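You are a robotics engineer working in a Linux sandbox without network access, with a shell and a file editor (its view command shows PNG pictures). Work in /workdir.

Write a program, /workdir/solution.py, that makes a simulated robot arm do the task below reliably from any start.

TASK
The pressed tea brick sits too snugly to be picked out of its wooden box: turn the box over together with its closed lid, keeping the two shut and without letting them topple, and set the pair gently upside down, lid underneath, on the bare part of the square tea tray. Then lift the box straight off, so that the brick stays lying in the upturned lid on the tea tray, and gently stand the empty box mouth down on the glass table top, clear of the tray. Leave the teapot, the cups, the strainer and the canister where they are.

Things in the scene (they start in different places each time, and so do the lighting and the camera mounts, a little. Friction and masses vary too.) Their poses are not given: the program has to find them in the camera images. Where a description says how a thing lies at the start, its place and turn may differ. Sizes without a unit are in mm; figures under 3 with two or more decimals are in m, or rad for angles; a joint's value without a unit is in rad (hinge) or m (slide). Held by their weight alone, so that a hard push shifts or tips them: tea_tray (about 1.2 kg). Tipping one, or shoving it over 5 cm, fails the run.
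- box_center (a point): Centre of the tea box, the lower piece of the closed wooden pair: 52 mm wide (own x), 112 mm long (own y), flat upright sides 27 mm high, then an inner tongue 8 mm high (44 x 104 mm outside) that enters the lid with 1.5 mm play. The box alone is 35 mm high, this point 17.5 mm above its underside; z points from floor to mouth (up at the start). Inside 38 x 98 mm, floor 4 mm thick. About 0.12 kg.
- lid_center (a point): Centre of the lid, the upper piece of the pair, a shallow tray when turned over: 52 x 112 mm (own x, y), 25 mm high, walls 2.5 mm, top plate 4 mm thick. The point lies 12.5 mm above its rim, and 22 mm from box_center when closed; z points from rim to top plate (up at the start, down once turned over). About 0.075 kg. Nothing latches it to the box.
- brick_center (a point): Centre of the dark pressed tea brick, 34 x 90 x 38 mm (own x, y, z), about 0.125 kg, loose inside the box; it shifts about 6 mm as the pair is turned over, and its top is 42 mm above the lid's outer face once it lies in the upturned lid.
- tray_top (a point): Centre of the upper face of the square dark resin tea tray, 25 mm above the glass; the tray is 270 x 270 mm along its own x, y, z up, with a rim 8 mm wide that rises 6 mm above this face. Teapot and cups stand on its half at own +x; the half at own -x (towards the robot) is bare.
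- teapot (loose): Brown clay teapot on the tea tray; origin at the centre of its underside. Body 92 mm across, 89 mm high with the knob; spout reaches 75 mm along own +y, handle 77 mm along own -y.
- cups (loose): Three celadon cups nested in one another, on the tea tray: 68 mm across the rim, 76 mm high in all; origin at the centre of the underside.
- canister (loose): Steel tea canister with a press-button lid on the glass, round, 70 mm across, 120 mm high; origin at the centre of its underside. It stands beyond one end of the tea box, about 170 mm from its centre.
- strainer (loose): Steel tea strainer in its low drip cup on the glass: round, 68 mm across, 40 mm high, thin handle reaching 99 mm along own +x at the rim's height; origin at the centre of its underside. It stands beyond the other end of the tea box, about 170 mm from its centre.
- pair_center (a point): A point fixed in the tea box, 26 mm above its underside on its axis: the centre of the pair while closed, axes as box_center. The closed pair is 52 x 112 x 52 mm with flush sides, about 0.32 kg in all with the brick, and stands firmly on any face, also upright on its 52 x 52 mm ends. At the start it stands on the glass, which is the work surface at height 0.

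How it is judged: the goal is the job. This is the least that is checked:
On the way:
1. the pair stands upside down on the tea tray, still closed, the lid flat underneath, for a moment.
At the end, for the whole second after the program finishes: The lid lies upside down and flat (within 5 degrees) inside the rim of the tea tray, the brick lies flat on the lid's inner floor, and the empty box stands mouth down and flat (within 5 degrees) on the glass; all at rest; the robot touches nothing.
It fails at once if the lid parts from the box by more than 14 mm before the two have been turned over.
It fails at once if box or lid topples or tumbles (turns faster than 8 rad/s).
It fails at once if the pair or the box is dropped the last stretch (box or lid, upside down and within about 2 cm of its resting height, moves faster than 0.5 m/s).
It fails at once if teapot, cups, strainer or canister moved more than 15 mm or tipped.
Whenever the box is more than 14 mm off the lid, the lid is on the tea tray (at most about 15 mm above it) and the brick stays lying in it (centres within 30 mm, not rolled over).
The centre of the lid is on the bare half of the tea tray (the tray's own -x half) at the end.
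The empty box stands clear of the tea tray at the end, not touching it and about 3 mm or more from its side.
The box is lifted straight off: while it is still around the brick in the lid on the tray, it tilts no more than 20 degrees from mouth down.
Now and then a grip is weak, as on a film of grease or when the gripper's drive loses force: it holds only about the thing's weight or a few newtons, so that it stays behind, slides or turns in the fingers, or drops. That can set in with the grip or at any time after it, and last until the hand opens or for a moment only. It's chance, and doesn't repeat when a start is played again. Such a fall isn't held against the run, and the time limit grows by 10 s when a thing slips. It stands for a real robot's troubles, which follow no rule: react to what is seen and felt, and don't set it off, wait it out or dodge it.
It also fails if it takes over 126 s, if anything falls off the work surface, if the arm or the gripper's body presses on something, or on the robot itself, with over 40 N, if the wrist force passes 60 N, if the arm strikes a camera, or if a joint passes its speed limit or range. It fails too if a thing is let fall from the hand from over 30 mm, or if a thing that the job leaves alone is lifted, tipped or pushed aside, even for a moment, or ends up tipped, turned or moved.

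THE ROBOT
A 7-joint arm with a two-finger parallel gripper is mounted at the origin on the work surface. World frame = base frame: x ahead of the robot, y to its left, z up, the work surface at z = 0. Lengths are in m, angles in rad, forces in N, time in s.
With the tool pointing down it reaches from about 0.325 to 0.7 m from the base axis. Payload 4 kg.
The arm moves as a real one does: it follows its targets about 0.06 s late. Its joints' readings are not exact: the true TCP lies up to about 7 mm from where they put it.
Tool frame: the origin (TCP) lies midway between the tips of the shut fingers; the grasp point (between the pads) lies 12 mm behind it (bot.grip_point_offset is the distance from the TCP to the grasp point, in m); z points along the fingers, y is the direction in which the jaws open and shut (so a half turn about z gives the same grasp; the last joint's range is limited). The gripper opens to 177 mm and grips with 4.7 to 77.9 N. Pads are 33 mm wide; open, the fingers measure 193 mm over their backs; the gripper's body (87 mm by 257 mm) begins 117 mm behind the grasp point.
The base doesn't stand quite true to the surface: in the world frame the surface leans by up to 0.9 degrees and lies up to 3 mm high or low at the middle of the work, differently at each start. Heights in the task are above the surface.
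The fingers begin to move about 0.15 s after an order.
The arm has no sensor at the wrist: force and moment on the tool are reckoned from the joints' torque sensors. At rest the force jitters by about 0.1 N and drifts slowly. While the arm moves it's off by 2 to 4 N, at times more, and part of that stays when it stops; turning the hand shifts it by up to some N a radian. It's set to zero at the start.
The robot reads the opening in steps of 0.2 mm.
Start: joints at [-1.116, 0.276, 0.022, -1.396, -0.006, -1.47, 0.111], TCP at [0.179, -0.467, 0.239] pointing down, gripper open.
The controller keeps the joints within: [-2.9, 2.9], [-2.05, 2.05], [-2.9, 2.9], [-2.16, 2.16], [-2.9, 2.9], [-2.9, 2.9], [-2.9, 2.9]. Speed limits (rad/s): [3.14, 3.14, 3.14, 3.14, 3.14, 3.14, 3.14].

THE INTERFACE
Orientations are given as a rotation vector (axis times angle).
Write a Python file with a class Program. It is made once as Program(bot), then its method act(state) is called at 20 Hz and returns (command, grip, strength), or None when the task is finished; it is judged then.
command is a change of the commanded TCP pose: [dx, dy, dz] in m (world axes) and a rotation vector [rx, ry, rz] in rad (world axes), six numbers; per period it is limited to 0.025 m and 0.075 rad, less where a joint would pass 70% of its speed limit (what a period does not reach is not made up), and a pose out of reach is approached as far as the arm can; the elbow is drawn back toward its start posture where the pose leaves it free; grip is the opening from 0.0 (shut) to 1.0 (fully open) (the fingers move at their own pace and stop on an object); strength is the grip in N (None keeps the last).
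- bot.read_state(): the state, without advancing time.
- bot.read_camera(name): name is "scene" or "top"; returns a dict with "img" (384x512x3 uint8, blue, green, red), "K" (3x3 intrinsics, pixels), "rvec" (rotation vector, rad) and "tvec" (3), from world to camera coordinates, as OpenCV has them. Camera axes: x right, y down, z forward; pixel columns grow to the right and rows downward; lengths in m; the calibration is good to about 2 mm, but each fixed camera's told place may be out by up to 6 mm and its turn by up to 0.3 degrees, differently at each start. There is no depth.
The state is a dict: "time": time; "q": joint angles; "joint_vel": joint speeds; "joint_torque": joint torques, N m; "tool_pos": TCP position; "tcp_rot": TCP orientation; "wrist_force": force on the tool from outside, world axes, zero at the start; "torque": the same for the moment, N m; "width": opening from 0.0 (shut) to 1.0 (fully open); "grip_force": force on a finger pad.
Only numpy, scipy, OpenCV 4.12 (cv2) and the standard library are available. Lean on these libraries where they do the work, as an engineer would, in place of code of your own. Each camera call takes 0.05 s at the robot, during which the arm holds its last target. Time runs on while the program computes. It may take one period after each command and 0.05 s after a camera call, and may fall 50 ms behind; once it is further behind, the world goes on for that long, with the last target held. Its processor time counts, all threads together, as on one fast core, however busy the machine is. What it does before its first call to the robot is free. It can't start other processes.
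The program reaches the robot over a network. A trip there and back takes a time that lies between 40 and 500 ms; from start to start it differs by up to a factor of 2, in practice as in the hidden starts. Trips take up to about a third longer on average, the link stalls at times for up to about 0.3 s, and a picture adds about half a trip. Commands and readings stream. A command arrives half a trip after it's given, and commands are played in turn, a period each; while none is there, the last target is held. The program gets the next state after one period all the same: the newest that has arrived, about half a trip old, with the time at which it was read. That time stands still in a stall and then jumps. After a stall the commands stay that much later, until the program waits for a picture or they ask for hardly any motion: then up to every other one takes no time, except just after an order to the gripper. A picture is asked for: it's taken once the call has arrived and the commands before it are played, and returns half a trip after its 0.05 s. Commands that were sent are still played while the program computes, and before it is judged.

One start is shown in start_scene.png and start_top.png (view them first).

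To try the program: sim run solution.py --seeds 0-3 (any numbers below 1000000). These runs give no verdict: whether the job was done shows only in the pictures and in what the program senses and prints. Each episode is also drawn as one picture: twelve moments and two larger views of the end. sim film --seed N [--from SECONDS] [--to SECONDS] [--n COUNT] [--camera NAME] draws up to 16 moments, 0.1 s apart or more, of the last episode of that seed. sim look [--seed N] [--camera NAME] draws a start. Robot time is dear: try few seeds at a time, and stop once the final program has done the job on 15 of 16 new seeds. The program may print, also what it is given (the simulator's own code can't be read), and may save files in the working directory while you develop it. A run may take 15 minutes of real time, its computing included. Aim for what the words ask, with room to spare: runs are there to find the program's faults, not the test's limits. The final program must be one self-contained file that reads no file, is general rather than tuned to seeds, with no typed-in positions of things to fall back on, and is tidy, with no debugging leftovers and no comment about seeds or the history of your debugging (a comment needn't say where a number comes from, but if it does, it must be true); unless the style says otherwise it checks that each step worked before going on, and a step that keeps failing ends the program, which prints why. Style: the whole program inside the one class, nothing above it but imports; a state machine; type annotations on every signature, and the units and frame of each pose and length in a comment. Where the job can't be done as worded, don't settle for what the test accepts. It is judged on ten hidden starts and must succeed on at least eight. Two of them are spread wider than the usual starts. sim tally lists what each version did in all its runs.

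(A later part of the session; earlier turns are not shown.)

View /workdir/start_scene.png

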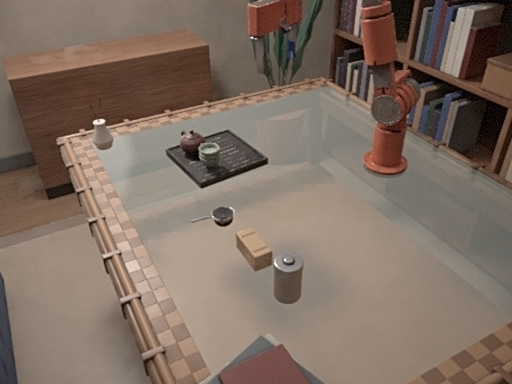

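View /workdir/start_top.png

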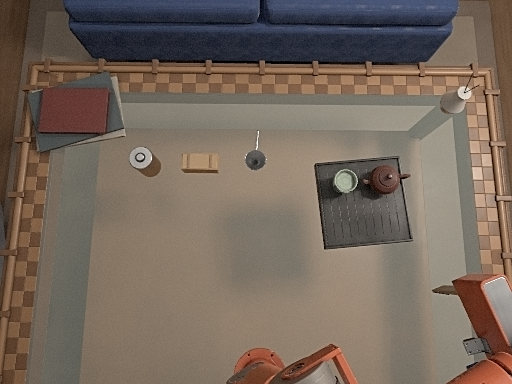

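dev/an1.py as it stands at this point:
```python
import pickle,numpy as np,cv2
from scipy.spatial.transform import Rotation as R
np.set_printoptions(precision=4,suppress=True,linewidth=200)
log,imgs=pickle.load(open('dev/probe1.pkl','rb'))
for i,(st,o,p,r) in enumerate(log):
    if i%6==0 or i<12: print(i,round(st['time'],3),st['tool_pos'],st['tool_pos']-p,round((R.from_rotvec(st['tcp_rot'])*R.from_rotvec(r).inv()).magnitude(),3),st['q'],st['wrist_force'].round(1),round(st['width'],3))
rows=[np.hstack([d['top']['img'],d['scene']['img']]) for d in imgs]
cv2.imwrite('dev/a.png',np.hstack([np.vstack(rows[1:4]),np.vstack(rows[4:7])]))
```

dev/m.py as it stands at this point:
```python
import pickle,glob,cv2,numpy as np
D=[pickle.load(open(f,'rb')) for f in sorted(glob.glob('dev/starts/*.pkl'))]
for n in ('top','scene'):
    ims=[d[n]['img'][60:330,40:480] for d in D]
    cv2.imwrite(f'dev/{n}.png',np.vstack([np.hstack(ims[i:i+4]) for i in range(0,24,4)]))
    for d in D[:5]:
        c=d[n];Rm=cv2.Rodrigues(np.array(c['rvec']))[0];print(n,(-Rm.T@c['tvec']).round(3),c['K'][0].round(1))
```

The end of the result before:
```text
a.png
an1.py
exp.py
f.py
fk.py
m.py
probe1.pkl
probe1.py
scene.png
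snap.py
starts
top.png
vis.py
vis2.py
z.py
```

```bash
cd /workdir; sim film --seed 2 --from 55.9 --to 78.8 --n 2 --camera scene;  sim film --seed 2 --from 55.9 --to 78.8 --n 2 --camera top; python3 -c "
import cv2,glob,os
for f in sorted(glob.glob('pics/*'),key=os.path.getmtime)[-2:]: print(f,cv2.imread(f).shape)"
```

```text
picture: /workdir/pics/part_0_2.png
picture: /workdir/pics/part_1_2.png
pics/part_0_2.png (450, 1200, 3)
pics/part_1_2.png (450, 1200, 3)
```

```bash
cd /workdir; python3 -c "
import cv2,numpy as np
a=cv2.imread('pics/part_0_2.png');b=cv2.imread('pics/part_1_2.png')
f=lambda im,c:cv2.resize(cv2.getRectSubPix(im,(70,70),c),(420,420),interpolation=cv2.INTER_CUBIC)
cv2.imwrite('dev/a.png',np.vstack([np.hstack([f(a,(336,193)),f(a,(936,193)),f(b,(345,296)),f(b,(945,296))]),cv2.resize(b,(1680,630))]))"
```

View /workdir/dev/a.png

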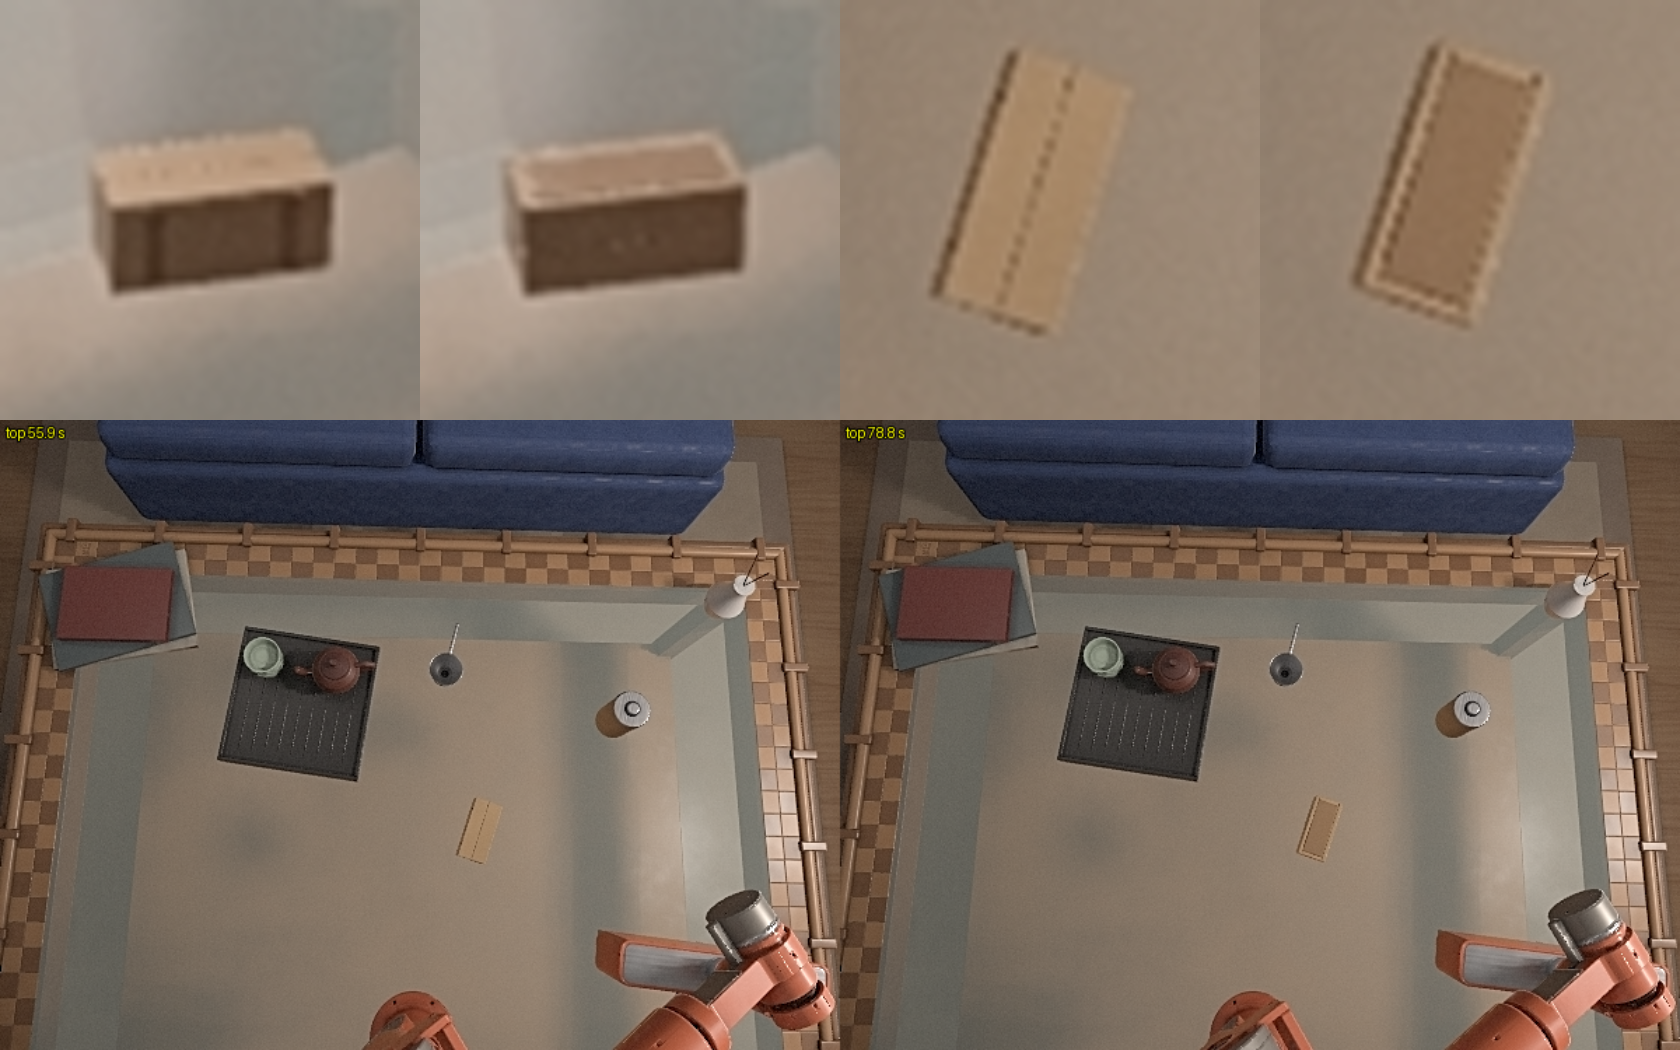

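```bash
cd /workdir && cat > solution.py <<'EOF'
from __future__ import annotations

from collections import Counter
from collections.abc import Generator
from dataclasses import dataclass, replace
from enum import Enum, auto
from typing import Any

import cv2
import numpy as np
from scipy.ndimage import map_coordinates, uniform_filter1d
from scipy.optimize import least_squares
from scipy.spatial.transform import Rotation
from scipy.special import expit


class Program:
    """Turns a closed tea box over, sets it on the tea tray and lifts the box off the brick.

    The pair is fetched to a free spot on the glass, rolled over its long axis in two quarter
    turns, carried onto the tray and uncovered. After every handling the top camera shows where
    the wood lies and which face is up; that picks the next state, so a slip leads to a retry.

    Lengths are in m, angles in rad, forces in N, times in s. Frames:
      world  the robot's base frame.
      table  world x and y, with z measured from the glass, whose world height is found by touch.
      tool   origin at the TCP, z along the fingers, y along the jaws' travel.
    A pose is [x, y, z, yaw, tilt] of the TCP. Yaw is the heading of the tool's x axis; tilt
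    leans the hand from upright toward that heading. A place is [x, y, heading of own x], world.
    """

    Command = tuple[np.ndarray, float, float]
    Steps = Generator[Command, None, Any]

    # Things: sizes along own x, y, z and heights, m.
    PAIR = np.array([0.052, 0.112, 0.052])
    BOX = np.array([0.052, 0.112, 0.035])
    TRAY = np.array([0.270, 0.270, 0.031])
    TRAY_FACE = 0.025  # table z of the tray's upper face
    TRAY_RIM = 0.008  # width of its rim
    LID_HEIGHT = 0.025
    BRICK_TOP = 0.042  # above the upturned lid's outer face
    TALL = 0.120  # table z that teapot, cups, canister and strainer stay below
    NEIGHBOUR_DISTANCE = 0.170  # from the pair's centre to canister and strainer, roughly

    # Robot, m.
    PERIOD = 0.05  # s
    FULL_OPENING = 0.177
    PAD_HALF_WIDTH = 0.0165
    SHOULDER = np.array([0.0, 0.0, 0.234])  # world
    UPPER_ARM, FOREARM, HAND = 0.449, 0.375, 0.389  # shoulder - elbow - wrist - TCP
    REACH = (0.408, 0.805)  # usable distance from shoulder to wrist

    # Handling, m unless noted.
    HOVER = 0.165  # table z of the TCP on free moves
    JAW_PLAY = 0.050  # open jaws are this much wider than the thing
    SQUEEZE = 0.015  # closed jaws are sent this much narrower than the thing
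    SKIM = 0.010  # gap between a carried thing and the glass
    MARGIN = 0.020  # sideways gap kept around other things
    TURN_TILT = np.pi / 4  # rad, hand's lean before and after a quarter turn
    FIRM_GRIP, LIGHT_GRIP = 35.0, 12.0  # N
    CONTACT_FORCE = 6.5  # N
    FREE_SPEED, LOADED_SPEED, NEAR_SPEED = 0.40, 0.16, 0.10  # m/s
    MAX_TRIES = 5  # per state

    # Plan view: a grid over the glass, rows along world x, columns along world y, m.
    CELL = 0.004
    GRID = np.stack(np.meshgrid(np.arange(0.10, 0.84, CELL), np.arange(-0.64, 0.64, CELL),
                                indexing="ij"), axis=-1)
    SQUARE = np.array([[-1.0, -1.0], [1.0, -1.0], [1.0, 1.0], [-1.0, 1.0]])

    class Phase(Enum):
        SURVEY = auto()  # find everything and choose where to work
        FETCH = auto()  # carry the pair to the turning spot
        TURN = auto()  # roll it a quarter turn
        SERVE = auto()  # carry it, upside down, onto the tray
        UNCOVER = auto()  # lift the box off and stand it on the glass
        INSPECT = auto()  # look at the result and choose the next state
        DONE = auto()

    class Face(Enum):
        LID = "lid up"
        SIDE = "on its side"
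        FLOOR = "upside down"

    class Slip(Exception):
        """The hand does not hold the thing; the step can be tried again."""

    class Failure(Exception):
        """The job cannot go on."""

    @dataclass
    class View:
        """A picture and its colour measures, each relative to the glass."""
        image: np.ndarray  # smoothed blue, green, red
        projection: np.ndarray  # 3 x 4, table frame (m) to pixels
        eye: np.ndarray  # camera position, table frame, m
        light: np.ndarray  # log brightness
        yellow: np.ndarray  # log green / blue
        red: np.ndarray  # log red / green
        wood: np.ndarray  # 0 to 1

    @dataclass
    class Block:
        """The closed pair or the empty box, long axis level."""
        place: np.ndarray  # [x, y, heading], world, m and rad
        size: np.ndarray  # across, along, up, m
        base: float  # table z of its underside, m
        face: Program.Face

    @dataclass
    class Grasp:
        """How the hand takes a block."""
        pose: np.ndarray  # table frame, m and rad
        span: float  # thickness between the pads, m
        support: float  # table z of the surface that the fingertips find by touch, m

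    def __init__(self, bot: Any) -> None:
        self.bot = bot
        self.state: dict[str, Any] = {}
        self.pose = np.zeros(5)  # last commanded pose, world
        self.opening = self.FULL_OPENING  # commanded, m
        self.strength = self.FIRM_GRIP  # commanded, N
        self.held: float | None = None  # jaw gap while something is held, m
        self.touches: list[np.ndarray] = []  # points of the glass that were touched, world, m
        self.bias = np.zeros(2)  # arm's x, y minus the top camera's, world, m
        self.released: np.ndarray | None = None  # pose at the last clean release, world
        self.top: Program.View | None = None  # latest picture from above
        self.heights = np.zeros(self.GRID.shape[:2])  # table z of what stands on each cell, m
        self.tray = np.zeros(3)  # place of the tray
        self.spot = np.zeros(3)  # place at which the pair is turned
        self.lid: np.ndarray | None = None  # place of the lid once uncovering has begun
        self.block: Program.Block | None = None
        self.tries: Counter[Program.Phase] = Counter()
        self.steps = self.run()

    def act(self, state: dict[str, Any]) -> Program.Command | None:
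        self.state = state
        return next(self.steps, None)

    # ------------------------------------------------------------------ state machine

    def run(self) -> Program.Steps:
        """Plays the states in turn; each one returns the state that follows it."""
        handlers = {self.Phase.SURVEY: self.survey, self.Phase.FETCH: self.fetch,
                    self.Phase.TURN: self.turn, self.Phase.SERVE: self.serve,
                    self.Phase.UNCOVER: self.uncover, self.Phase.INSPECT: self.inspect}
        phase = self.Phase.SURVEY
        try:
            while phase is not self.Phase.DONE:
                self.tries[phase] += 1
                if phase is not self.Phase.INSPECT and self.tries[phase] > self.MAX_TRIES:
                    raise self.Failure(f"still not done after {self.MAX_TRIES} tries")
                try:
                    phase = yield from handlers[phase]()
                except self.Slip as slip:
                    self.report(f"{phase.name} slipped: {slip}")
                    yield from self.release()
                    self.released = None
                    phase = self.Phase.INSPECT
            self.report("done: the brick lies in the lid on the tray, the box stands on the glass")
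        except self.Failure as failure:
            self.report(f"stopped in {phase.name}: {failure}")

    def report(self, text: str) -> None:
        print(f"{self.state['time']:6.1f} s  {text}")

    def survey(self) -> Program.Steps:
        """Finds the pair, the tray and the things to avoid, and picks the turning spot."""
        tool_x = Rotation.from_rotvec(self.state["tcp_rot"]).apply([1.0, 0.0, 0.0])
        self.pose = np.r_[self.state["tool_pos"], np.arctan2(tool_x[1], tool_x[0]), 0.0]
        self.top = self.take_view("top")
        yield self.command(self.pose)
        self.tray = self.find_tray(self.top)
        self.block = self.find_block(self.top)
        self.heights = self.map_heights(self.top)
        self.spot = self.choose_turning_spot()
        self.report(f"pair at {self.block.place.round(3)}, tray at {self.tray.round(3)}, "
                    f"turning spot {self.spot.round(3)}")
        return self.Phase.FETCH

    def fetch(self) -> Program.Steps:
        """Carries the pair to the turning spot, by its sides so that the jaws centre it."""
        yield from self.transfer([self.spot], 0.0, by_ends=False)
        return self.Phase.INSPECT

    def turn(self) -> Program.Steps:
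        """Takes the pair by its ends, leaning one way, and sets it down leaning the other."""
        grasp = self.turning_grasp(self.block)
        glass = yield from self.pick(grasp)
        path = self.turning_path(self.block, grasp) + [0.0, 0.0, glass, 0.0, 0.0]
        yield from self.glide(path, self.NEAR_SPEED, turn_rate=0.9)
        yield from self.set_down(path[-1, 2] - self.SKIM, 0.004)
        return self.Phase.INSPECT

    def serve(self) -> Program.Steps:
        """Carries the upturned pair to the middle of the tray's bare half."""
        yield from self.transfer([self.serving_place()], self.TRAY_FACE, by_ends=True)
        return self.Phase.INSPECT

    def uncover(self) -> Program.Steps:
        """Takes the box alone, off the lid or from where it fell, to the nearest free glass."""
        if self.block.size is self.PAIR:
            self.lid = self.block.place
            self.block = replace(self.block, size=self.BOX,
                                 base=self.TRAY_FACE + self.PAIR[2] - self.BOX[2])
        places = [np.r_[xy, self.block.place[2]] for xy in self.GRID[::5, ::5].reshape(-1, 2)
                  if np.hypot(*xy) < 0.66 and abs(xy[1]) < 0.45]
        places.sort(key=lambda place: np.linalg.norm(place - self.block.place))
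        yield from self.transfer([place for place in places if self.tray_gap(place) > 0.035],
                                 0.0, by_ends=True)
        return self.Phase.INSPECT

    def inspect(self) -> Program.Steps:
        """Moves the arm out of the top camera's way and judges what the last step left."""
        yield from self.travel(self.viewing_pose())
        self.top = self.take_view("top")
        yield self.command(self.pose)
        self.block = block = self.find_block(self.top)
        self.learn_bias(block)
        name = "pair" if block.size is self.PAIR else "box"
        self.report(f"{name} {block.face.value} at {block.place.round(3)}")

        if block.size is self.BOX:
            if not self.brick_in_lid(self.top):
                raise self.Failure("the brick is not seen lying in the lid")
            if block.face is not self.Face.FLOOR:
                raise self.Failure("the empty box has fallen over")
            return self.Phase.DONE if self.tray_gap(block.place) > 0.012 else self.Phase.UNCOVER
        if block.face is self.Face.FLOOR:
            return self.Phase.UNCOVER if self.on_bare_half(block.place) else self.Phase.SERVE
        at_spot = np.linalg.norm(block.place[:2] - self.spot[:2]) < 0.04
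        return self.Phase.TURN if at_spot and self.can_turn(block) else self.Phase.FETCH

    # ------------------------------------------------------------------ handling

    def transfer(self, places: list[np.ndarray], base: float, by_ends: bool) -> Program.Steps:
        """Moves the block to the first usable place, where its underside is at table z base, m."""
        grasp, goal = self.plan_transfer(places, base, by_ends)
        path = self.carrying_path(self.block, grasp, goal)  # table frame
        glass = yield from self.pick(grasp)
        far_glass, doubt = self.glass_near(goal[:2])
        path[:, 2] += np.linspace(glass, far_glass, len(path))
        yield from self.glide(path[:1], self.NEAR_SPEED)
        yield from self.glide(path, self.LOADED_SPEED, turn_rate=0.9)
        yield from self.set_down(goal[2] + far_glass, doubt)

    def pick(self, grasp: Program.Grasp) -> Program.Steps:
        """Grips the block and lifts it a little; returns the world z of the glass there, m."""
        x, y, z, yaw, tilt = grasp.pose
        glass, doubt = self.glass_near(grasp.pose[:2])
        tips = grasp.support + self.tip_drop(tilt)  # table z of the TCP when the tips touch
        above = self.block.base + self.block.size[2] + self.tip_drop(tilt) + 0.025  # table z
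        self.opening = grasp.span + self.JAW_PLAY
        yield from self.travel(np.array([x, y, glass + above, yaw, tilt]))
        touched = yield from self.touch_down(glass + tips + doubt, 2 * doubt + 0.03)
        glass = touched - tips
        if abs(glass - self.glass_near(grasp.pose[:2])[0]) < 2 * doubt:
            self.touches.append(np.array([x, y, glass]))
        yield from self.glide([self.at_height(glass + z)], self.NEAR_SPEED)
        yield from self.close_on(grasp.span)

        before = self.take_view("scene")
        yield from self.glide([self.at_height(glass + z + self.SKIM)], 0.04)
        yield from self.hold(0.1)
        after = self.take_view("scene")
        yield self.command(self.pose)
        if self.block.size is self.PAIR and self.stayed_behind(before, after):
            yield from self.set_down(glass + z, 0.001)
            raise self.Slip("the pair did not rise with the hand")
        return glass

    def close_on(self, span: float) -> Program.Steps:
        """Closes the jaws on a thing span thick, m, and checks their gap and force."""
        self.strength = self.FIRM_GRIP
        yield from self.move_jaws(span - self.SQUEEZE, 0.09)
        deadline = self.state["time"] + 1.5
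        while self.state["grip_force"] < 0.7 * self.FIRM_GRIP:
            if self.state["time"] > deadline:
                raise self.Slip(f"the grip reaches only {self.state['grip_force']:.1f} N")
            yield self.command(self.pose)
        if abs(self.gap() - span) > 0.006:
            raise self.Slip(f"the jaws stopped at {self.gap() * 1000:.0f} mm")
        self.held = span

    def set_down(self, expected: float, doubt: float) -> Program.Steps:
        """Lowers the load until it stands, expected at TCP world z +- doubt, m, and lets go.

        The light grip lets a load that has sagged or turned slide back flat between the pads.
        """
        yield from self.settle()
        self.strength = self.LIGHT_GRIP
        touched = yield from self.touch_down(expected + doubt, 2 * doubt + 0.03)
        yield from self.glide([self.at_height(touched)], self.NEAR_SPEED)
        yield from self.release()
        self.released = self.pose

    def release(self) -> Program.Steps:
        """Opens the jaws wide around the block."""
        if self.held is not None or self.opening < self.gap() + self.SQUEEZE:
            wide = (self.held or self.opening + self.SQUEEZE) + self.JAW_PLAY
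            self.held = None
            yield from self.move_jaws(wide, 0.15)
            yield from self.hold(0.2)

    def touch_down(self, start: float, depth: float) -> Program.Steps:
        """Sinks to world z start, then feels at most depth further, m; returns z at contact.

        Readings come late, so the command may only lead the last reading by a distance that the
        arm's stiffness, which falls with reach, turns into a harmless force.
        """
        rest_force = self.state["wrist_force"][2]
        lead = 0.016 * np.sum(self.wrists(self.pose)[0, :2] ** 2)  # m
        yield from self.glide([self.at_height(min(start, self.pose[2]))], self.NEAR_SPEED)
        while self.state["wrist_force"][2] - rest_force < self.CONTACT_FORCE:
            if self.pose[2] < start - depth:
                raise self.Failure("no surface was felt below the hand")
            slack = lead - (self.state["tool_pos"][2] - self.pose[2])
            yield self.command(self.at_height(self.pose[2] - np.clip(slack, 0.00003, 0.0006)))
        return float(self.state["tool_pos"][2])

    def glass_near(self, xy: np.ndarray) -> tuple[float, float]:
        """World z of the glass at world xy and how far off that may be, m."""
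        if not self.touches:
            return 0.0, 0.013
        distances = np.array([np.linalg.norm(point[:2] - xy) for point in self.touches])
        latest_nearest = np.flatnonzero(distances < distances.min() + 0.02)[-1]
        return self.touches[latest_nearest][2], 0.003 + 0.016 * distances[latest_nearest]

    def learn_bias(self, block: Program.Block) -> None:
        """The jaws centre what they release, which shows the camera's error along their travel."""
        if self.released is not None:
            across = self.direction(self.released[3] + np.pi / 2)
            error = across @ (self.released[:2] - block.place[:2])  # m
            if abs(error) < 0.025:
                self.bias += error * across
                self.tray[:2] += error * across
                block.place[:2] += error * across
        self.released = None

    # ------------------------------------------------------------------ motion

    def command(self, pose: np.ndarray) -> Program.Command:
        """The step to a world pose; raises Slip if the jaws have lost their load."""
        if self.held is not None and self.gap() < self.held - 0.008:
            raise self.Slip("the jaws have closed on nothing")
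        turn = self.rotation(pose) * self.rotation(self.pose).inv()
        step = np.r_[pose[:3] - self.pose[:3], turn.as_rotvec()]
        self.pose = pose
        return step, min(self.opening / self.FULL_OPENING, 1.0), self.strength

    def gap(self) -> float:
        """Measured distance between the pads, m."""
        return self.state["width"] * self.FULL_OPENING

    def at_height(self, z: float) -> np.ndarray:
        """The commanded pose moved to world z, m."""
        return np.r_[self.pose[:2], z, self.pose[3:]]

    def hold(self, seconds: float) -> Program.Steps:
        for _ in range(round(seconds / self.PERIOD)):
            yield self.command(self.pose)

    def move_jaws(self, opening: float, speed: float) -> Program.Steps:
        """Takes the jaws to an opening, m, at speed, m/s."""
        count = int(abs(opening - self.opening) / speed / self.PERIOD) + 2
        for self.opening in np.linspace(self.opening, opening, count)[1:]:
            yield self.command(self.pose)

    def glide(self, poses: list[np.ndarray] | np.ndarray, speed: float,
              turn_rate: float = 1.25) -> Program.Steps:
        """Follows world poses with rounded corners, at most at speed, m/s, and turn_rate, rad/s."""
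        path = np.vstack([self.pose, poses])
        legs = np.diff(path, axis=0)
        times = np.r_[0.0, np.cumsum(np.maximum(np.linalg.norm(legs[:, :3], axis=1) / speed,
                                                np.linalg.norm(legs[:, 3:], axis=1) / turn_rate))]
        ramp = 3 if times[-1] > 0.3 else 1  # periods of easing on either side of a corner
        ticks = np.arange(1 - ramp, np.ceil(times[-1] / self.PERIOD) + ramp + 1) * self.PERIOD
        samples = np.column_stack([np.interp(ticks, times, column) for column in path.T])
        for pose in uniform_filter1d(samples, 2 * ramp + 1, axis=0, mode="nearest"):
            yield self.command(pose)

    def settle(self) -> Program.Steps:
        """Waits until the arm rests at the commanded pose, making up what it did not reach."""
        resting_since = started = self.state["time"]
        while True:
            turn = self.rotation(self.pose) * Rotation.from_rotvec(self.state["tcp_rot"]).inv()
            error = np.r_[self.pose[:3] - self.state["tool_pos"], turn.as_rotvec()]  # world
            now = self.state["time"]
            if np.abs(self.state["joint_vel"]).max() > 0.06:
                resting_since = now
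            elif np.linalg.norm(error[:3]) < 0.0015 and np.linalg.norm(error[3:]) < 0.007:
                return
            if now - started > 6.0:
                raise self.Failure("the arm does not reach its target")
            if now - resting_since > 0.6:
                for _ in range(6):
                    yield error / 6, *self.command(self.pose)[1:]
                resting_since = self.state["time"] + 0.5
            yield self.command(self.pose)

    def travel(self, goal: np.ndarray) -> Program.Steps:
        """Takes the empty hand up, over everything and down to a world pose."""
        hover = self.glass_near(goal[:2])[0] + self.HOVER
        path = [self.at_height(max(self.pose[2], goal[2], 0.10))] if self.pose[2] < 0.10 else []
        ends = [np.r_[pose[:2] * min(1.0, 0.66 / np.hypot(*pose[:2])), max(pose[2], hover), pose[3:]]
                for pose in (self.pose, goal)]
        yield from self.glide([*path, *self.arc(*ends), goal], self.FREE_SPEED)
        yield from self.settle()

    # ------------------------------------------------------------------ geometry

    @staticmethod
    def direction(heading: float) -> np.ndarray:
        return np.array([np.cos(heading), np.sin(heading)])

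    @staticmethod
    def azimuth(point: np.ndarray) -> float:
        """Heading of a world point from the robot's base, rad."""
        return float(np.arctan2(point[1], point[0]))

    @staticmethod
    def rotation(poses: np.ndarray) -> Rotation:
        """Tool to world, for one pose or rows of them."""
        flip = np.full_like(poses[..., 3], np.pi)
        return Rotation.from_euler("ZYX", np.stack([poses[..., 3], poses[..., 4], flip], axis=-1))

    @staticmethod
    def axes(heading: float) -> np.ndarray:
        """Rows: a thing's own x, y and z in the world frame."""
        return Rotation.from_euler("z", heading).as_matrix().T

    @staticmethod
    def lattice(xs: Any, ys: Any, zs: Any) -> np.ndarray:
        return np.stack(np.meshgrid(xs, ys, zs), axis=-1).reshape(-1, 3)

    @staticmethod
    def nearest_twin(heading: float, reference: float) -> float:
        """The heading or its half turn, whichever is closer to the reference, rad."""
        return reference + (heading - reference + np.pi / 2) % np.pi - np.pi / 2

    def to_own(self, place: np.ndarray, xy: np.ndarray) -> np.ndarray:
        """World xy points in the own frame of a thing at place, m."""
        return (xy - place[:2]) @ self.axes(place[2])[:2, :2].T

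    def corners(self, place: np.ndarray, size: np.ndarray, base: float) -> np.ndarray:
        """Corners of a cuboid whose underside is at table z base; table frame, m."""
        own = self.lattice([-0.5, 0.5], [-0.5, 0.5], [0.0, 1.0]) * size
        return own @ self.axes(place[2]) + [place[0], place[1], base]

    def tip_drop(self, tilt: float) -> float:
        """How far the fingers' lowest corner is below the TCP, m."""
        return self.PAD_HALF_WIDTH * abs(np.sin(tilt))

    def arc(self, start: np.ndarray, end: np.ndarray, bend: float = 1.0) -> np.ndarray:
        """Poses around the base from start to end; a bend below 1 changes the radius early."""
        share = np.linspace(0.0, 1.0, 41)
        poses = start + np.outer(share, end - start)
        radius = np.interp(share ** bend, [0, 1], [np.hypot(*start[:2]), np.hypot(*end[:2])])
        azimuth = np.interp(share, [0, 1], [self.azimuth(start), self.azimuth(end)])
        poses[:, :2] = (radius * self.direction(azimuth)).T
        return poses

    def wrists(self, poses: np.ndarray) -> np.ndarray:
        """Wrist centres for one or more poses, in the poses' frame, m."""
        poses = np.atleast_2d(poses)
        return poses[:, :3] - self.rotation(poses).apply([0.0, 0.0, self.HAND])

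    def reachable(self, poses: np.ndarray) -> bool:
        distance = np.linalg.norm(self.wrists(poses) - self.SHOULDER, axis=1)
        return bool(self.REACH[0] < distance.min() and distance.max() < self.REACH[1])

    def hand_points(self, opening: float) -> np.ndarray:
        """Points on the fingers, the gripper's body and its camera; tool frame, m."""
        sides = np.outer([-1, 1], [opening / 2, opening / 2 + 0.010]).ravel()
        fingers = self.lattice([-self.PAD_HALF_WIDTH, self.PAD_HALF_WIDTH], sides,
                               np.linspace(0.0, -0.10, 6))
        body = self.lattice([-0.044, 0.0, 0.044], np.linspace(-0.129, 0.129, 11),
                            [-0.122, -0.16, -0.20])
        camera = self.lattice([-0.07, -0.10], [-0.02, 0.02], [-0.15, -0.20])
        return np.vstack([fingers, body, camera])

    def placed(self, poses: np.ndarray, points: np.ndarray) -> np.ndarray:
        """Tool-frame points for each of the poses, in the poses' frame, m."""
        poses = np.atleast_2d(poses)
        return points @ self.rotation(poses).inv().as_matrix() + poses[:, None, :3]

    def ground(self, points: np.ndarray, heights: np.ndarray) -> np.ndarray:
        """Table z of what stands below world points according to a height map, m."""
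        cells = (points[..., :2] - self.bias - self.GRID[0, 0]) / self.CELL
        return map_coordinates(heights, np.moveaxis(cells, -1, 0), order=0, mode="nearest")

    def hand_is_free(self, poses: np.ndarray, span: float, heights: np.ndarray) -> bool:
        """Whether the open hand can stand at table poses, not counting the tray's bare half."""
        points = self.placed(poses, self.hand_points(span + self.JAW_PLAY))
        ground = self.ground(points, heights)
        return self.reachable(poses) and bool(np.all((points[..., 2] > ground)
                                                     | (ground <= self.TRAY[2])))

    # ------------------------------------------------------------------ planning

    def tray_gap(self, place: np.ndarray) -> float:
        """Gap between the tray's side and a block at place, negative if they overlap, m."""
        own = self.to_own(self.tray, self.corners(place, self.PAIR, 0.0)[:, :2])
        return float(max(*own.min(axis=0), *-own.max(axis=0)) - self.TRAY[0] / 2)

    def on_bare_half(self, place: np.ndarray) -> bool:
        """Whether a block at place stands well inside the rim, centred on the bare half."""
        own = self.to_own(self.tray, self.corners(place, self.PAIR, 0.0)[:, :2])
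        return bool(np.abs(own).max() < self.TRAY[0] / 2 - self.TRAY_RIM - 0.005
                    and own[:, 0].mean() < -0.025)

    def serving_place(self) -> np.ndarray:
        """The middle of the tray's bare half, long axis along the tray's own y."""
        inset = (self.TRAY[0] / 2 - self.TRAY_RIM) / 2  # m
        return np.r_[self.tray[:2] - inset * self.direction(self.tray[2]), self.tray[2]]

    def surface_under(self, points: np.ndarray) -> float:
        """Table z of the highest of glass, tray face and tray rim at or near world points, m."""
        inside = self.TRAY[0] / 2 - np.abs(self.to_own(self.tray, points[:, :2])).max(axis=1)
        if inside.min() > self.TRAY_RIM + 0.008:
            return self.TRAY_FACE
        return self.TRAY[2] if inside.max() > -0.008 else 0.0

    def with_lid(self) -> np.ndarray:
        """The height map with the lid and brick on it, once they have been left on the tray."""
        if self.lid is None:
            return self.heights
        own = self.to_own(self.lid, self.GRID + self.bias)
        covered = np.all(np.abs(own) < self.PAIR[:2] / 2 + 0.008, axis=-1)
        return np.maximum(self.heights, covered * (self.TRAY_FACE + self.BRICK_TOP))

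    def make_grasp(self, block: Program.Block, yaw: float, tilt: float, span: float,
                   clearance: float) -> Program.Grasp:
        """Aims the fingers at the block's middle, tips a clearance, m, above its underside."""
        rise = clearance + self.tip_drop(tilt)  # TCP above the underside, m
        xy = block.place[:2] - self.direction(yaw) * np.tan(tilt) * (block.size[2] / 2 - rise)
        pose = np.r_[xy, block.base + rise, yaw, tilt]
        tips = self.lattice([-self.PAD_HALF_WIDTH, self.PAD_HALF_WIDTH],
                            np.array([-0.5, 0.5]) * (span + self.JAW_PLAY + 0.01), [0.0])
        return self.Grasp(pose, span, self.surface_under(self.placed(pose, tips)[0]))

    def choose_yaw(self, heading: float, xy: np.ndarray, current: float) -> float:
        """The heading or its half turn: close to the current yaw, within the last joint's range."""
        yaw = self.nearest_twin(heading, current)
        return yaw if abs(yaw - self.azimuth(xy)) < 1.9 else self.nearest_twin(yaw, self.azimuth(xy))

    def turning_grasp(self, block: Program.Block) -> Program.Grasp:
        """By the ends, leaning clockwise about the base, so that every turn rolls the same way."""
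        yaw = self.choose_yaw(block.place[2], block.place, self.pose[3])
        tilt = -self.TURN_TILT * np.sign(np.sin(yaw - self.azimuth(block.place)))
        return self.make_grasp(block, yaw, tilt, block.size[1], 0.009)

    def turning_path(self, block: Program.Block, grasp: Program.Grasp) -> np.ndarray:
        """Table poses that roll the pair a quarter turn, its lowest edge skimming the glass."""
        half, tilt = block.size[2] / 2, grasp.pose[4]
        depth = (half - grasp.pose[2]) / np.cos(tilt)  # from the pair's centre to the TCP, m
        roll = np.linspace(0.0, np.pi / 2, 19)
        poses = np.tile(np.r_[block.place[:2], 0.0, grasp.pose[3:]], (len(roll), 1))
        poses[:, 2] = half * (np.cos(roll) + np.sin(roll)) + self.SKIM
        poses[:, 4] = tilt - np.sign(tilt) * roll
        poses[:, :3] += self.rotation(poses).apply([0.0, 0.0, depth])
        return poses

    def can_turn(self, block: Program.Block) -> bool:
        """Whether the hand can roll the block where it lies, with the tray out of its way too."""
        grasp = self.turning_grasp(block)
        poses = self.turning_path(block, grasp)[::3] - [0.0, 0.0, self.SKIM, 0.0, 0.0]
        points = self.placed(poses, self.hand_points(grasp.span + self.JAW_PLAY))
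        return self.reachable(poses) and bool(np.all(points[..., 2]
                                                     > self.ground(points, self.heights)))

    def choose_turning_spot(self) -> np.ndarray:
        """A place with room to turn the pair, long axis toward the base, with short low carries."""
        best, best_cost = None, np.inf
        for radius in (0.39, 0.42, 0.45, 0.50):
            for azimuth in np.radians(np.arange(-65, 66, 5)):
                place = np.r_[radius * self.direction(azimuth), azimuth + np.pi / 2]
                shifts = np.c_[self.SQUARE * 0.012, np.zeros(4)]  # where it may end up, m
                cost = (np.linalg.norm(place[:2] - self.serving_place()[:2])
                        + 0.5 * np.linalg.norm(place[:2] - self.block.place[:2]))
                there = replace(self.block, place=place)
                if cost > best_cost or not self.can_turn(there):
                    continue
                for block, to in ((self.block, place), (there, self.serving_place())):
                    grasp = self.make_grasp(block, block.place[2], 0.0, block.size[1], 0.005)
                    goal = np.r_[to[:2], grasp.pose[2], self.nearest_twin(to[2], block.place[2]), 0]
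                    cost += 0.5 * (self.carrying_path(block, grasp, goal)[:, 2].max() > 0.1)
                cost += 0.2 * any(
                    np.any((points := self.placed(
                        self.turning_path(moved := replace(there, place=place + shift),
                                          self.turning_grasp(moved))[::6],
                        self.hand_points(self.PAIR[1] + self.JAW_PLAY)))[..., 2] - self.SKIM
                        < self.ground(points, self.heights)) for shift in shifts)
                if cost < best_cost:
                    best, best_cost = place, cost
        if best is None:
            raise self.Failure("there is no room on the glass to turn the pair")
        return best

    def plan_transfer(self, places: list[np.ndarray], base: float,
                      by_ends: bool) -> tuple[Program.Grasp, np.ndarray]:
        """A grasp, and the table pose at which it stands the block at one of the places."""
        block = self.block
        on_lid = block.size is self.BOX and block.base > self.TRAY[2]
        clearance = 0.005 if block.size is self.PAIR else 0.014  # tips above the underside, m
        heights = self.heights if on_lid else self.with_lid()
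        for ends in (by_ends, not by_ends):
            yaw = self.choose_yaw(block.place[2] + (0.0 if ends else np.pi / 2), block.place,
                                  self.pose[3])
            for tilt in (0.0, 0.15, -0.15, 0.3, -0.3):
                grasp = self.make_grasp(block, yaw, tilt, block.size[int(ends)], clearance)
                if not self.hand_is_free(grasp.pose, grasp.span, heights):
                    continue
                for place in places:
                    end_yaw = self.choose_yaw(place[2] + yaw - block.place[2], place, yaw)
                    end = self.make_grasp(replace(block, place=place, base=base), end_yaw, tilt,
                                          grasp.span, clearance)
                    if (end.support == base and self.hand_is_free(end.pose, end.span, heights)
                            and (base > 0.0 or not self.ground(self.corners(place, block.size, 0),
                                                               heights).any())):
                        return grasp, end.pose
        raise self.Failure("no grasp is free and within reach")

    def carrying_path(self, block: Program.Block, grasp: Program.Grasp,
                      goal: np.ndarray) -> np.ndarray:
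        """Table poses from above the grasp to above the goal, as low as the things below allow."""
        own = self.lattice(np.linspace(-0.5, 0.5, 3), np.linspace(-0.5, 0.5, 6), [0.0]) * block.size
        underside = own @ self.axes(block.place[2]) + [*block.place[:2], block.base]
        load = self.rotation(grasp.pose).inv().apply(underside - grasp.pose[:3])  # tool frame, m
        points = np.vstack([load, self.hand_points(grasp.span)])
        sag = 0.024 if block.size is self.PAIR else 0.013  # room for sliding in the jaws, m
        room = np.r_[np.full(len(load), sag), np.full(len(points) - len(load), 0.005)]
        heights = self.with_lid()
        paths = []
        for bend in (1.0, 0.5, 2.0):
            poses = self.arc(grasp.pose, goal, bend)
            moved = self.placed(poses, points)
            ground = self.ground(moved, heights)
            lowest = poses[:, 2] + np.max(np.where(ground > 0, ground + room, self.SKIM)
                                          - moved[..., 2], axis=1)
            way = np.r_[0.0, np.cumsum(np.linalg.norm(np.diff(poses[:, :2], axis=0), axis=1))]
            poses[:, 2] = np.max(lowest - 0.8 * np.maximum(np.abs(way[:, None] - way) - 0.008, 0),
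                                 axis=1)
            paths.append(poses)
        return min(paths, key=lambda poses: poses[:, 2].mean() + (not self.reachable(poses)))

    def viewing_pose(self) -> np.ndarray:
        """The nearest world pose at hover height in which the arm hides nothing of interest."""
        targets = [self.pose[:2], self.block.place[:2]]
        if self.released is not None:
            targets = [self.pose[:2]] + ([] if self.lid is None else [self.lid[:2]])
        pose = self.at_height(self.glass_near(self.pose[:2])[0] + self.HOVER)
        if self.lid is None and np.linalg.norm(pose[:2] - self.spot[:2]) < 0.04:
            pose[3:] = self.turning_grasp(replace(self.block, place=self.spot)).pose[3:]
        else:
            pose[4] = 0.0
        radius = np.clip(np.hypot(*pose[:2]), 0.39, 0.50)
        for swing in sorted(np.radians(np.arange(-120, 121, 4)), key=abs):
            azimuth = self.azimuth(pose) + swing
            swung = np.r_[radius * self.direction(azimuth), pose[2], pose[3] + swing, pose[4]]
            if abs(azimuth) < 1.4 and not any(self.hides(swung, xy) for xy in targets):
                return swung
        raise self.Failure("the arm cannot get out of the camera's way")

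    def hides(self, pose: np.ndarray, xy: np.ndarray) -> bool:
        """Whether the arm at a world pose comes between the top camera and a block at world xy."""
        wrist = self.wrists(pose)[0]
        span = wrist - self.SHOULDER
        length = np.linalg.norm(span)
        bend = np.arccos(np.clip((self.UPPER_ARM ** 2 + length ** 2 - self.FOREARM ** 2)
                                 / (2 * self.UPPER_ARM * length), -1.0, 1.0))
        hinge = np.r_[self.direction(self.azimuth(wrist) - np.pi / 2), 0.0]
        elbow = self.SHOULDER + Rotation.from_rotvec(bend * hinge).apply(
            span * self.UPPER_ARM / length)
        arm = np.vstack([np.linspace(self.SHOULDER, elbow, 8), np.linspace(elbow, wrist, 8)])
        hand = self.placed(pose, self.hand_points(self.opening))[0]
        points = np.vstack([arm, hand])
        radii = np.r_[np.full(len(arm), 0.115), np.full(len(hand), 0.005)]  # m
        share = points[:, 2:] / self.top.eye[2]
        sight = xy + share * (self.top.eye[:2] - xy)  # line of sight at each point's height
        return bool(np.any(np.linalg.norm(points[:, :2] - sight, axis=1)
                           < radii + 0.08 * (1 - share[:, 0])))

    # ------------------------------------------------------------------ perception

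    def take_view(self, camera: str) -> Program.View:
        shot = self.bot.read_camera(camera)
        turn = Rotation.from_rotvec(np.ravel(shot["rvec"])).as_matrix()
        shift = np.ravel(shot["tvec"])
        image = cv2.GaussianBlur(shot["img"].astype(np.float32), (0, 0), 0.6)
        blue, green, red = cv2.split(np.log(image + 12))
        measures = [(blue + green + red) / 3, green - blue, red - green]
        view = self.View(image, shot["K"] @ np.c_[turn, shift], -turn.T @ shift, *measures, blue)
        for measure in measures:
            measure -= np.median(self.plan_view(view, measure, 0.0)[::3, ::3])
        view.wood = (np.clip((view.yellow - 0.02) / 0.12, 0, 1)
                     * np.clip((0.38 - view.red) / 0.08, 0, 1))
        return view

    @staticmethod
    def pixels(view: Program.View, points: np.ndarray) -> np.ndarray:
        """Column and row of table points, m, as the camera's own calibration has them."""
        rays = points @ view.projection[:, :3].T + view.projection[:, 3]
        return rays[..., :2] / rays[..., 2:]

    def plan_view(self, view: Program.View, measure: np.ndarray, z: float) -> np.ndarray:
        """A measure resampled on the grid at table z, m."""
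        x, y = self.GRID[0, 0]
        to_pixels = view.projection @ [[0, self.CELL, x], [self.CELL, 0, y], [0, 0, z], [0, 0, 1]]
        return cv2.warpPerspective(measure, to_pixels, self.GRID.shape[1::-1],
                                   flags=cv2.INTER_LINEAR | cv2.WARP_INVERSE_MAP)

    def outline(self, view: Program.View, corners: np.ndarray, grow: int) -> np.ndarray:
        """Image mask of the solid with these table corners, m, grown by some pixels."""
        hull = cv2.convexHull(np.round(self.pixels(view, corners)).astype(np.int32))
        mask = cv2.fillConvexPoly(np.zeros(view.light.shape, np.uint8), hull, 1)
        return cv2.dilate(mask, np.ones((2 * grow + 1, 2 * grow + 1), np.uint8))

    def match_rectangle(self, plan: np.ndarray, size: np.ndarray,
                        headings: np.ndarray) -> tuple[np.ndarray, float]:
        """Place at which a rectangle stands out most from its surroundings, and by how much."""
        reach = int(np.hypot(*size[:2]) / 2 / self.CELL) + 6
        offsets = np.moveaxis(np.mgrid[-reach:reach + 1, -reach:reach + 1], 0, -1) * self.CELL
        best, best_score = np.zeros(3), -np.inf
        for heading in headings:
            own = self.to_own(np.array([0.0, 0.0, heading]), offsets)
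            outside = np.max(np.abs(own) - size[:2] / 2, axis=-1)  # m
            core, ring = outside < 0, (outside > 0.006) & (outside < 0.02)
            kernel = (core / core.sum() - ring / ring.sum()).astype(np.float32)
            scores = cv2.filter2D(plan, -1, kernel, borderType=cv2.BORDER_REPLICATE)
            _, score, _, (column, row) = cv2.minMaxLoc(scores)
            if score > best_score:
                best, best_score = np.r_[self.GRID[row, column], heading], score
        return best, best_score

    def coverage(self, view: Program.View, quad: np.ndarray, pixels: np.ndarray) -> np.ndarray:
        """Share of each pixel that a table-frame quadrilateral, m, covers."""
        vertices = self.pixels(view, quad)
        edges = np.roll(vertices, -1, axis=0) - vertices
        normals = edges[:, ::-1] * [1, -1] / np.linalg.norm(edges, axis=1, keepdims=True)
        normals *= np.sign(np.sum((vertices.mean(axis=0) - vertices) * normals))
        inside = expit((pixels @ normals.T - np.sum(vertices * normals, axis=1)) / 0.3)
        return np.clip(inside[:, :2] + inside[:, 2:] - 1, 0, 1).prod(axis=1)

    def fit_cuboid(self, view: Program.View, place: np.ndarray, size: np.ndarray, base: float,
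                   marks: list[list[list[float]]]) -> tuple[np.ndarray, np.ndarray]:
        """Refines a place by matching a flat-shaded cuboid to the picture.

        Each mark is a list of rectangles [y, half x, half y] on the top face, own frame, m.
        Returns the place and, for each mark, by what share it is darker than the rest of the top.
        """
        rows, columns = np.nonzero(self.outline(view, self.corners(place, size, base), 4))
        pixels = np.c_[columns, rows].astype(float)
        slopes = np.c_[np.ones(len(pixels)), (pixels - pixels.mean(axis=0)) / 20]
        colours = view.image[rows, columns] @ [[1 / 3, -2, 0], [1 / 3, 2, -2], [1 / 3, 0, 2]]
        side_x, side_y = np.sign(self.to_own(place, view.eye[:2]))
        u, v = self.SQUARE.T
        faces = [np.c_[u, v, np.ones(4)], np.c_[np.full(4, side_x), u, v],
                 np.c_[u, np.full(4, side_y), v]]

        def shade(guess: np.ndarray) -> tuple[np.ndarray, np.ndarray]:
            axes, centre = self.axes(guess[2]), [guess[0], guess[1], base + size[2] / 2]
            shares = [self.coverage(view, face * size / 2 @ axes + centre, pixels) for face in faces]
            marked = [sum(self.coverage(view, (faces[0] * [dx, dy, size[2] / 2] + [0, y, 0]) @ axes
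                                        + centre, pixels) for y, dx, dy in mark) for mark in marks]
            design = np.column_stack([*shares, *marked, (1 - sum(shares))[:, None] * slopes])
            shades = np.linalg.solve(design.T @ design + 1e-3 * np.eye(design.shape[1]),
                                     design.T @ colours)
            return (design @ shades - colours).ravel(), shades[:, 0]

        place = least_squares(lambda guess: shade(guess)[0], place, x_scale=[0.001, 0.001, 0.02],
                              loss="soft_l1", f_scale=6, xtol=1e-4, ftol=1e-4, max_nfev=15).x
        brightness = shade(place)[1]
        return place, -brightness[3:3 + len(marks)] / brightness[0]

    def find_block(self, view: Program.View) -> Program.Block:
        """The pair, or the box once it has left the lid, and the face that it shows on top."""
        place, score = self.match_rectangle(self.plan_view(view, view.wood, 0.045), self.PAIR,
                                            np.radians(np.arange(-90, 90, 10)))
        if score < 0.4:
            raise self.Failure("the wooden box is not in sight")
        apart = self.lid is not None and np.linalg.norm(
            place[:2] + self.bias - self.lid[:2]) > 0.028
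        size = self.BOX if apart else self.PAIR
        on_tray = np.abs(self.to_own(self.tray, place[:2] + self.bias)).max() < self.TRAY[0] / 2
        base = self.TRAY_FACE if on_tray else 0.0
        place[:2] += (view.eye[:2] - place[:2]) * (base + 0.75 * size[2] - 0.045) / view.eye[2]
        bands = [[-0.034, 0.021, 0.004], [0.034, 0.021, 0.004]]  # inlays on the lid
        panel = [[0.0, 0.019, 0.049]]  # darker floor of the box
        for _ in range(2):
            place, darkness = self.fit_cuboid(view, place, size, base, [bands, panel])
        print("   darkness", darkness.round(3), round(score, 2))
        face = (self.Face.LID if darkness[0] > 0.10
                else self.Face.FLOOR if darkness[1] > 0.08 else self.Face.SIDE)
        return self.Block(place + [*self.bias, 0.0], size, base, face)

    def find_tray(self, view: Program.View) -> np.ndarray:
        """Place of the tray, its own +x toward the half that holds teapot and cups."""
        dark = np.clip((-view.light - 0.1) / 0.4, 0, 1)
        plan = self.plan_view(view, dark, self.TRAY_FACE)
        place, _ = self.match_rectangle(plan, self.TRAY, np.radians(np.arange(-45, 45, 6)))
        place, score = self.match_rectangle(plan, self.TRAY, place[2] + np.radians(np.arange(-3, 4)))
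        if score < 0.35:
            raise self.Failure("the tea tray is not in sight")
        own = self.to_own(place, self.GRID)
        inside = np.abs(own).max(axis=-1) < 0.115
        hues = np.stack([self.plan_view(view, hue, 0.07)[inside] for hue in (view.yellow, view.red)])
        coloured = np.linalg.norm(hues - np.median(hues, axis=1, keepdims=True), axis=0) > 0.07
        if coloured.mean() < 0.05:
            raise self.Failure("teapot and cups are not seen on the tray")
        quarters = np.round(self.azimuth(own[inside][coloured].mean(axis=0)) / (np.pi / 2))
        return place + [0.0, 0.0, quarters * np.pi / 2]

    def map_heights(self, view: Program.View) -> np.ndarray:
        """Table z of the things to avoid on each grid cell, grown by the margin, m."""
        own = self.to_own(self.tray, self.GRID)
        heights = self.TRAY[2] * (np.abs(own).max(axis=-1) < self.TRAY[0] / 2)
        tea_set = np.all(np.abs(own - [0.075, 0.0]) < [0.065, 0.155], axis=-1)  # with the spout

        edges = np.hypot(cv2.Sobel(view.light, -1, 1, 0), cv2.Sobel(view.light, -1, 0, 1)) > 0.45
        edges &= self.outline(view, self.corners(self.tray, self.TRAY, 0.0), 3) == 0
        own = np.abs(self.to_own(self.block.place, self.GRID))
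        beyond_ends = ((np.linalg.norm(own - [0.0, self.NEIGHBOUR_DISTANCE], axis=-1) < 0.12)
                       & (np.linalg.norm(own, axis=-1) > 0.09))
        neighbours = beyond_ends & (self.plan_view(view, edges.astype(np.float32), 0.0) > 0.5)

        heights[tea_set | neighbours] = self.TALL
        width = 2 * round(self.MARGIN / self.CELL) + 1
        return cv2.dilate(heights, cv2.getStructuringElement(cv2.MORPH_ELLIPSE, (width, width)))

    def stayed_behind(self, before: Program.View, after: Program.View) -> bool:
        """Whether the pair's lower edge is seen not to have followed the first small lift."""
        corners = self.corners(self.block.place, self.PAIR, self.block.base)
        centre = corners.mean(axis=0)
        sight = np.linspace(corners[::2], before.eye, 100)[:20]  # table frame, m
        ground = self.ground(sight, self.heights)
        if np.any((ground > self.TRAY[2]) & (ground > sight[..., 2])):
            print("   blocked")
            return False
        region = self.outline(before, corners, 7)
        lowest = []
        for view in (before, after):
            wood = cv2.resize(view.wood * region, None, fx=1, fy=4) > 0.5
            lowest.append(np.where(wood.sum(axis=0) > 24, np.argmax(wood[::-1], axis=0) / 4, np.nan))
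        rises = (lowest[1] - lowest[0])[np.isfinite(lowest[1] - lowest[0])]  # pixels
        lift = self.pixels(before, np.array([centre, centre + [0.0, 0.0, self.SKIM]]))[:, 1]
        print("   rises", len(rises), np.percentile(rises, [10, 35, 50, 90]) if len(rises) else 0, lift[0] - lift[1])
        return len(rises) >= 12 and np.median(rises) < 0.4 * (lift[0] - lift[1])

    def brick_in_lid(self, view: Program.View) -> bool:
        """Whether the dark brick is seen where the lid was left, with wood around it."""
        place = self.lid - [*self.bias, 0.0]
        brick = self.outline(view, self.corners(place, np.array([0.022, 0.075, 0.0]),
                                                self.TRAY_FACE + self.BRICK_TOP), 0) > 0
        lid = self.outline(view, self.corners(place, np.r_[self.PAIR[:2], self.LID_HEIGHT],
                                              self.TRAY_FACE), 0) > 0
        print("   brick", view.wood[brick].mean(), view.light[brick].mean(), view.wood[lid & ~brick].mean())
        return view.light[brick].mean() < -0.3 and view.wood[lid & ~brick].mean() > 0.3
EOF
cat > dev/offline.py <<'EOF'
import sys,pickle,glob,time,numpy as np,cv2
sys.path.insert(0,'/workdir')
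from solution import Program
from scipy.spatial.transform import Rotation as R
from dataclasses import replace
np.set_printoptions(precision=3,suppress=True,linewidth=200)
log,_=pickle.load(open('dev/probe1.pkl','rb')); st0=log[0][0]
class Bot:
    def __init__(s,d): s.d=d
    def read_camera(s,n): return s.d[n]
out=[]
for k,f in enumerate(sorted(glob.glob('dev/starts/*.pkl'))):
    P=Program(Bot(pickle.load(open(f,'rb')))); P.state=st0; t=time.process_time(); list(P.survey()); t=time.process_time()-t
    im=np.clip(cv2.merge([P.plan_view(P.top,c,0) for c in cv2.split(P.top.image)])+np.dstack([0*P.heights,60*(P.heights>0),500*P.heights]),0,255).astype(np.uint8)
    def draw(path,c): cv2.polylines(im,[np.round((path[:,:2]-P.GRID[0,0])/P.CELL)[:,::-1].astype(np.int32)],False,c)
    g,e=P.plan_transfer([P.spot],0.,False); p=P.carrying_path(P.block,g,e); draw(p,(255,0,0)); z1=p[:,2].max()
    P.block=replace(P.block,place=P.spot); P.pose=e; P.released=e; v=P.viewing_pose()
    g2,e2=P.plan_transfer([P.serving_place()],.025,True); p=P.carrying_path(P.block,g2,e2); draw(p,(0,255,255))
    P.pose=e2; v2=P.viewing_pose()
    print('  t %.2f zmax %.3f %.3f'%(t,z1,p[:,2].max()),g.pose[3:],e[3:],g2.pose[3:],e2[3:],'view',v,v2)
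    out.append(im[::-1,::-1])
cv2.imwrite('dev/a.png',np.vstack([np.hstack(out[i:i+4]) for i in range(0,24,4)]))
EOF
OMP_NUM_THREADS=1 python3 dev/offline.py
```

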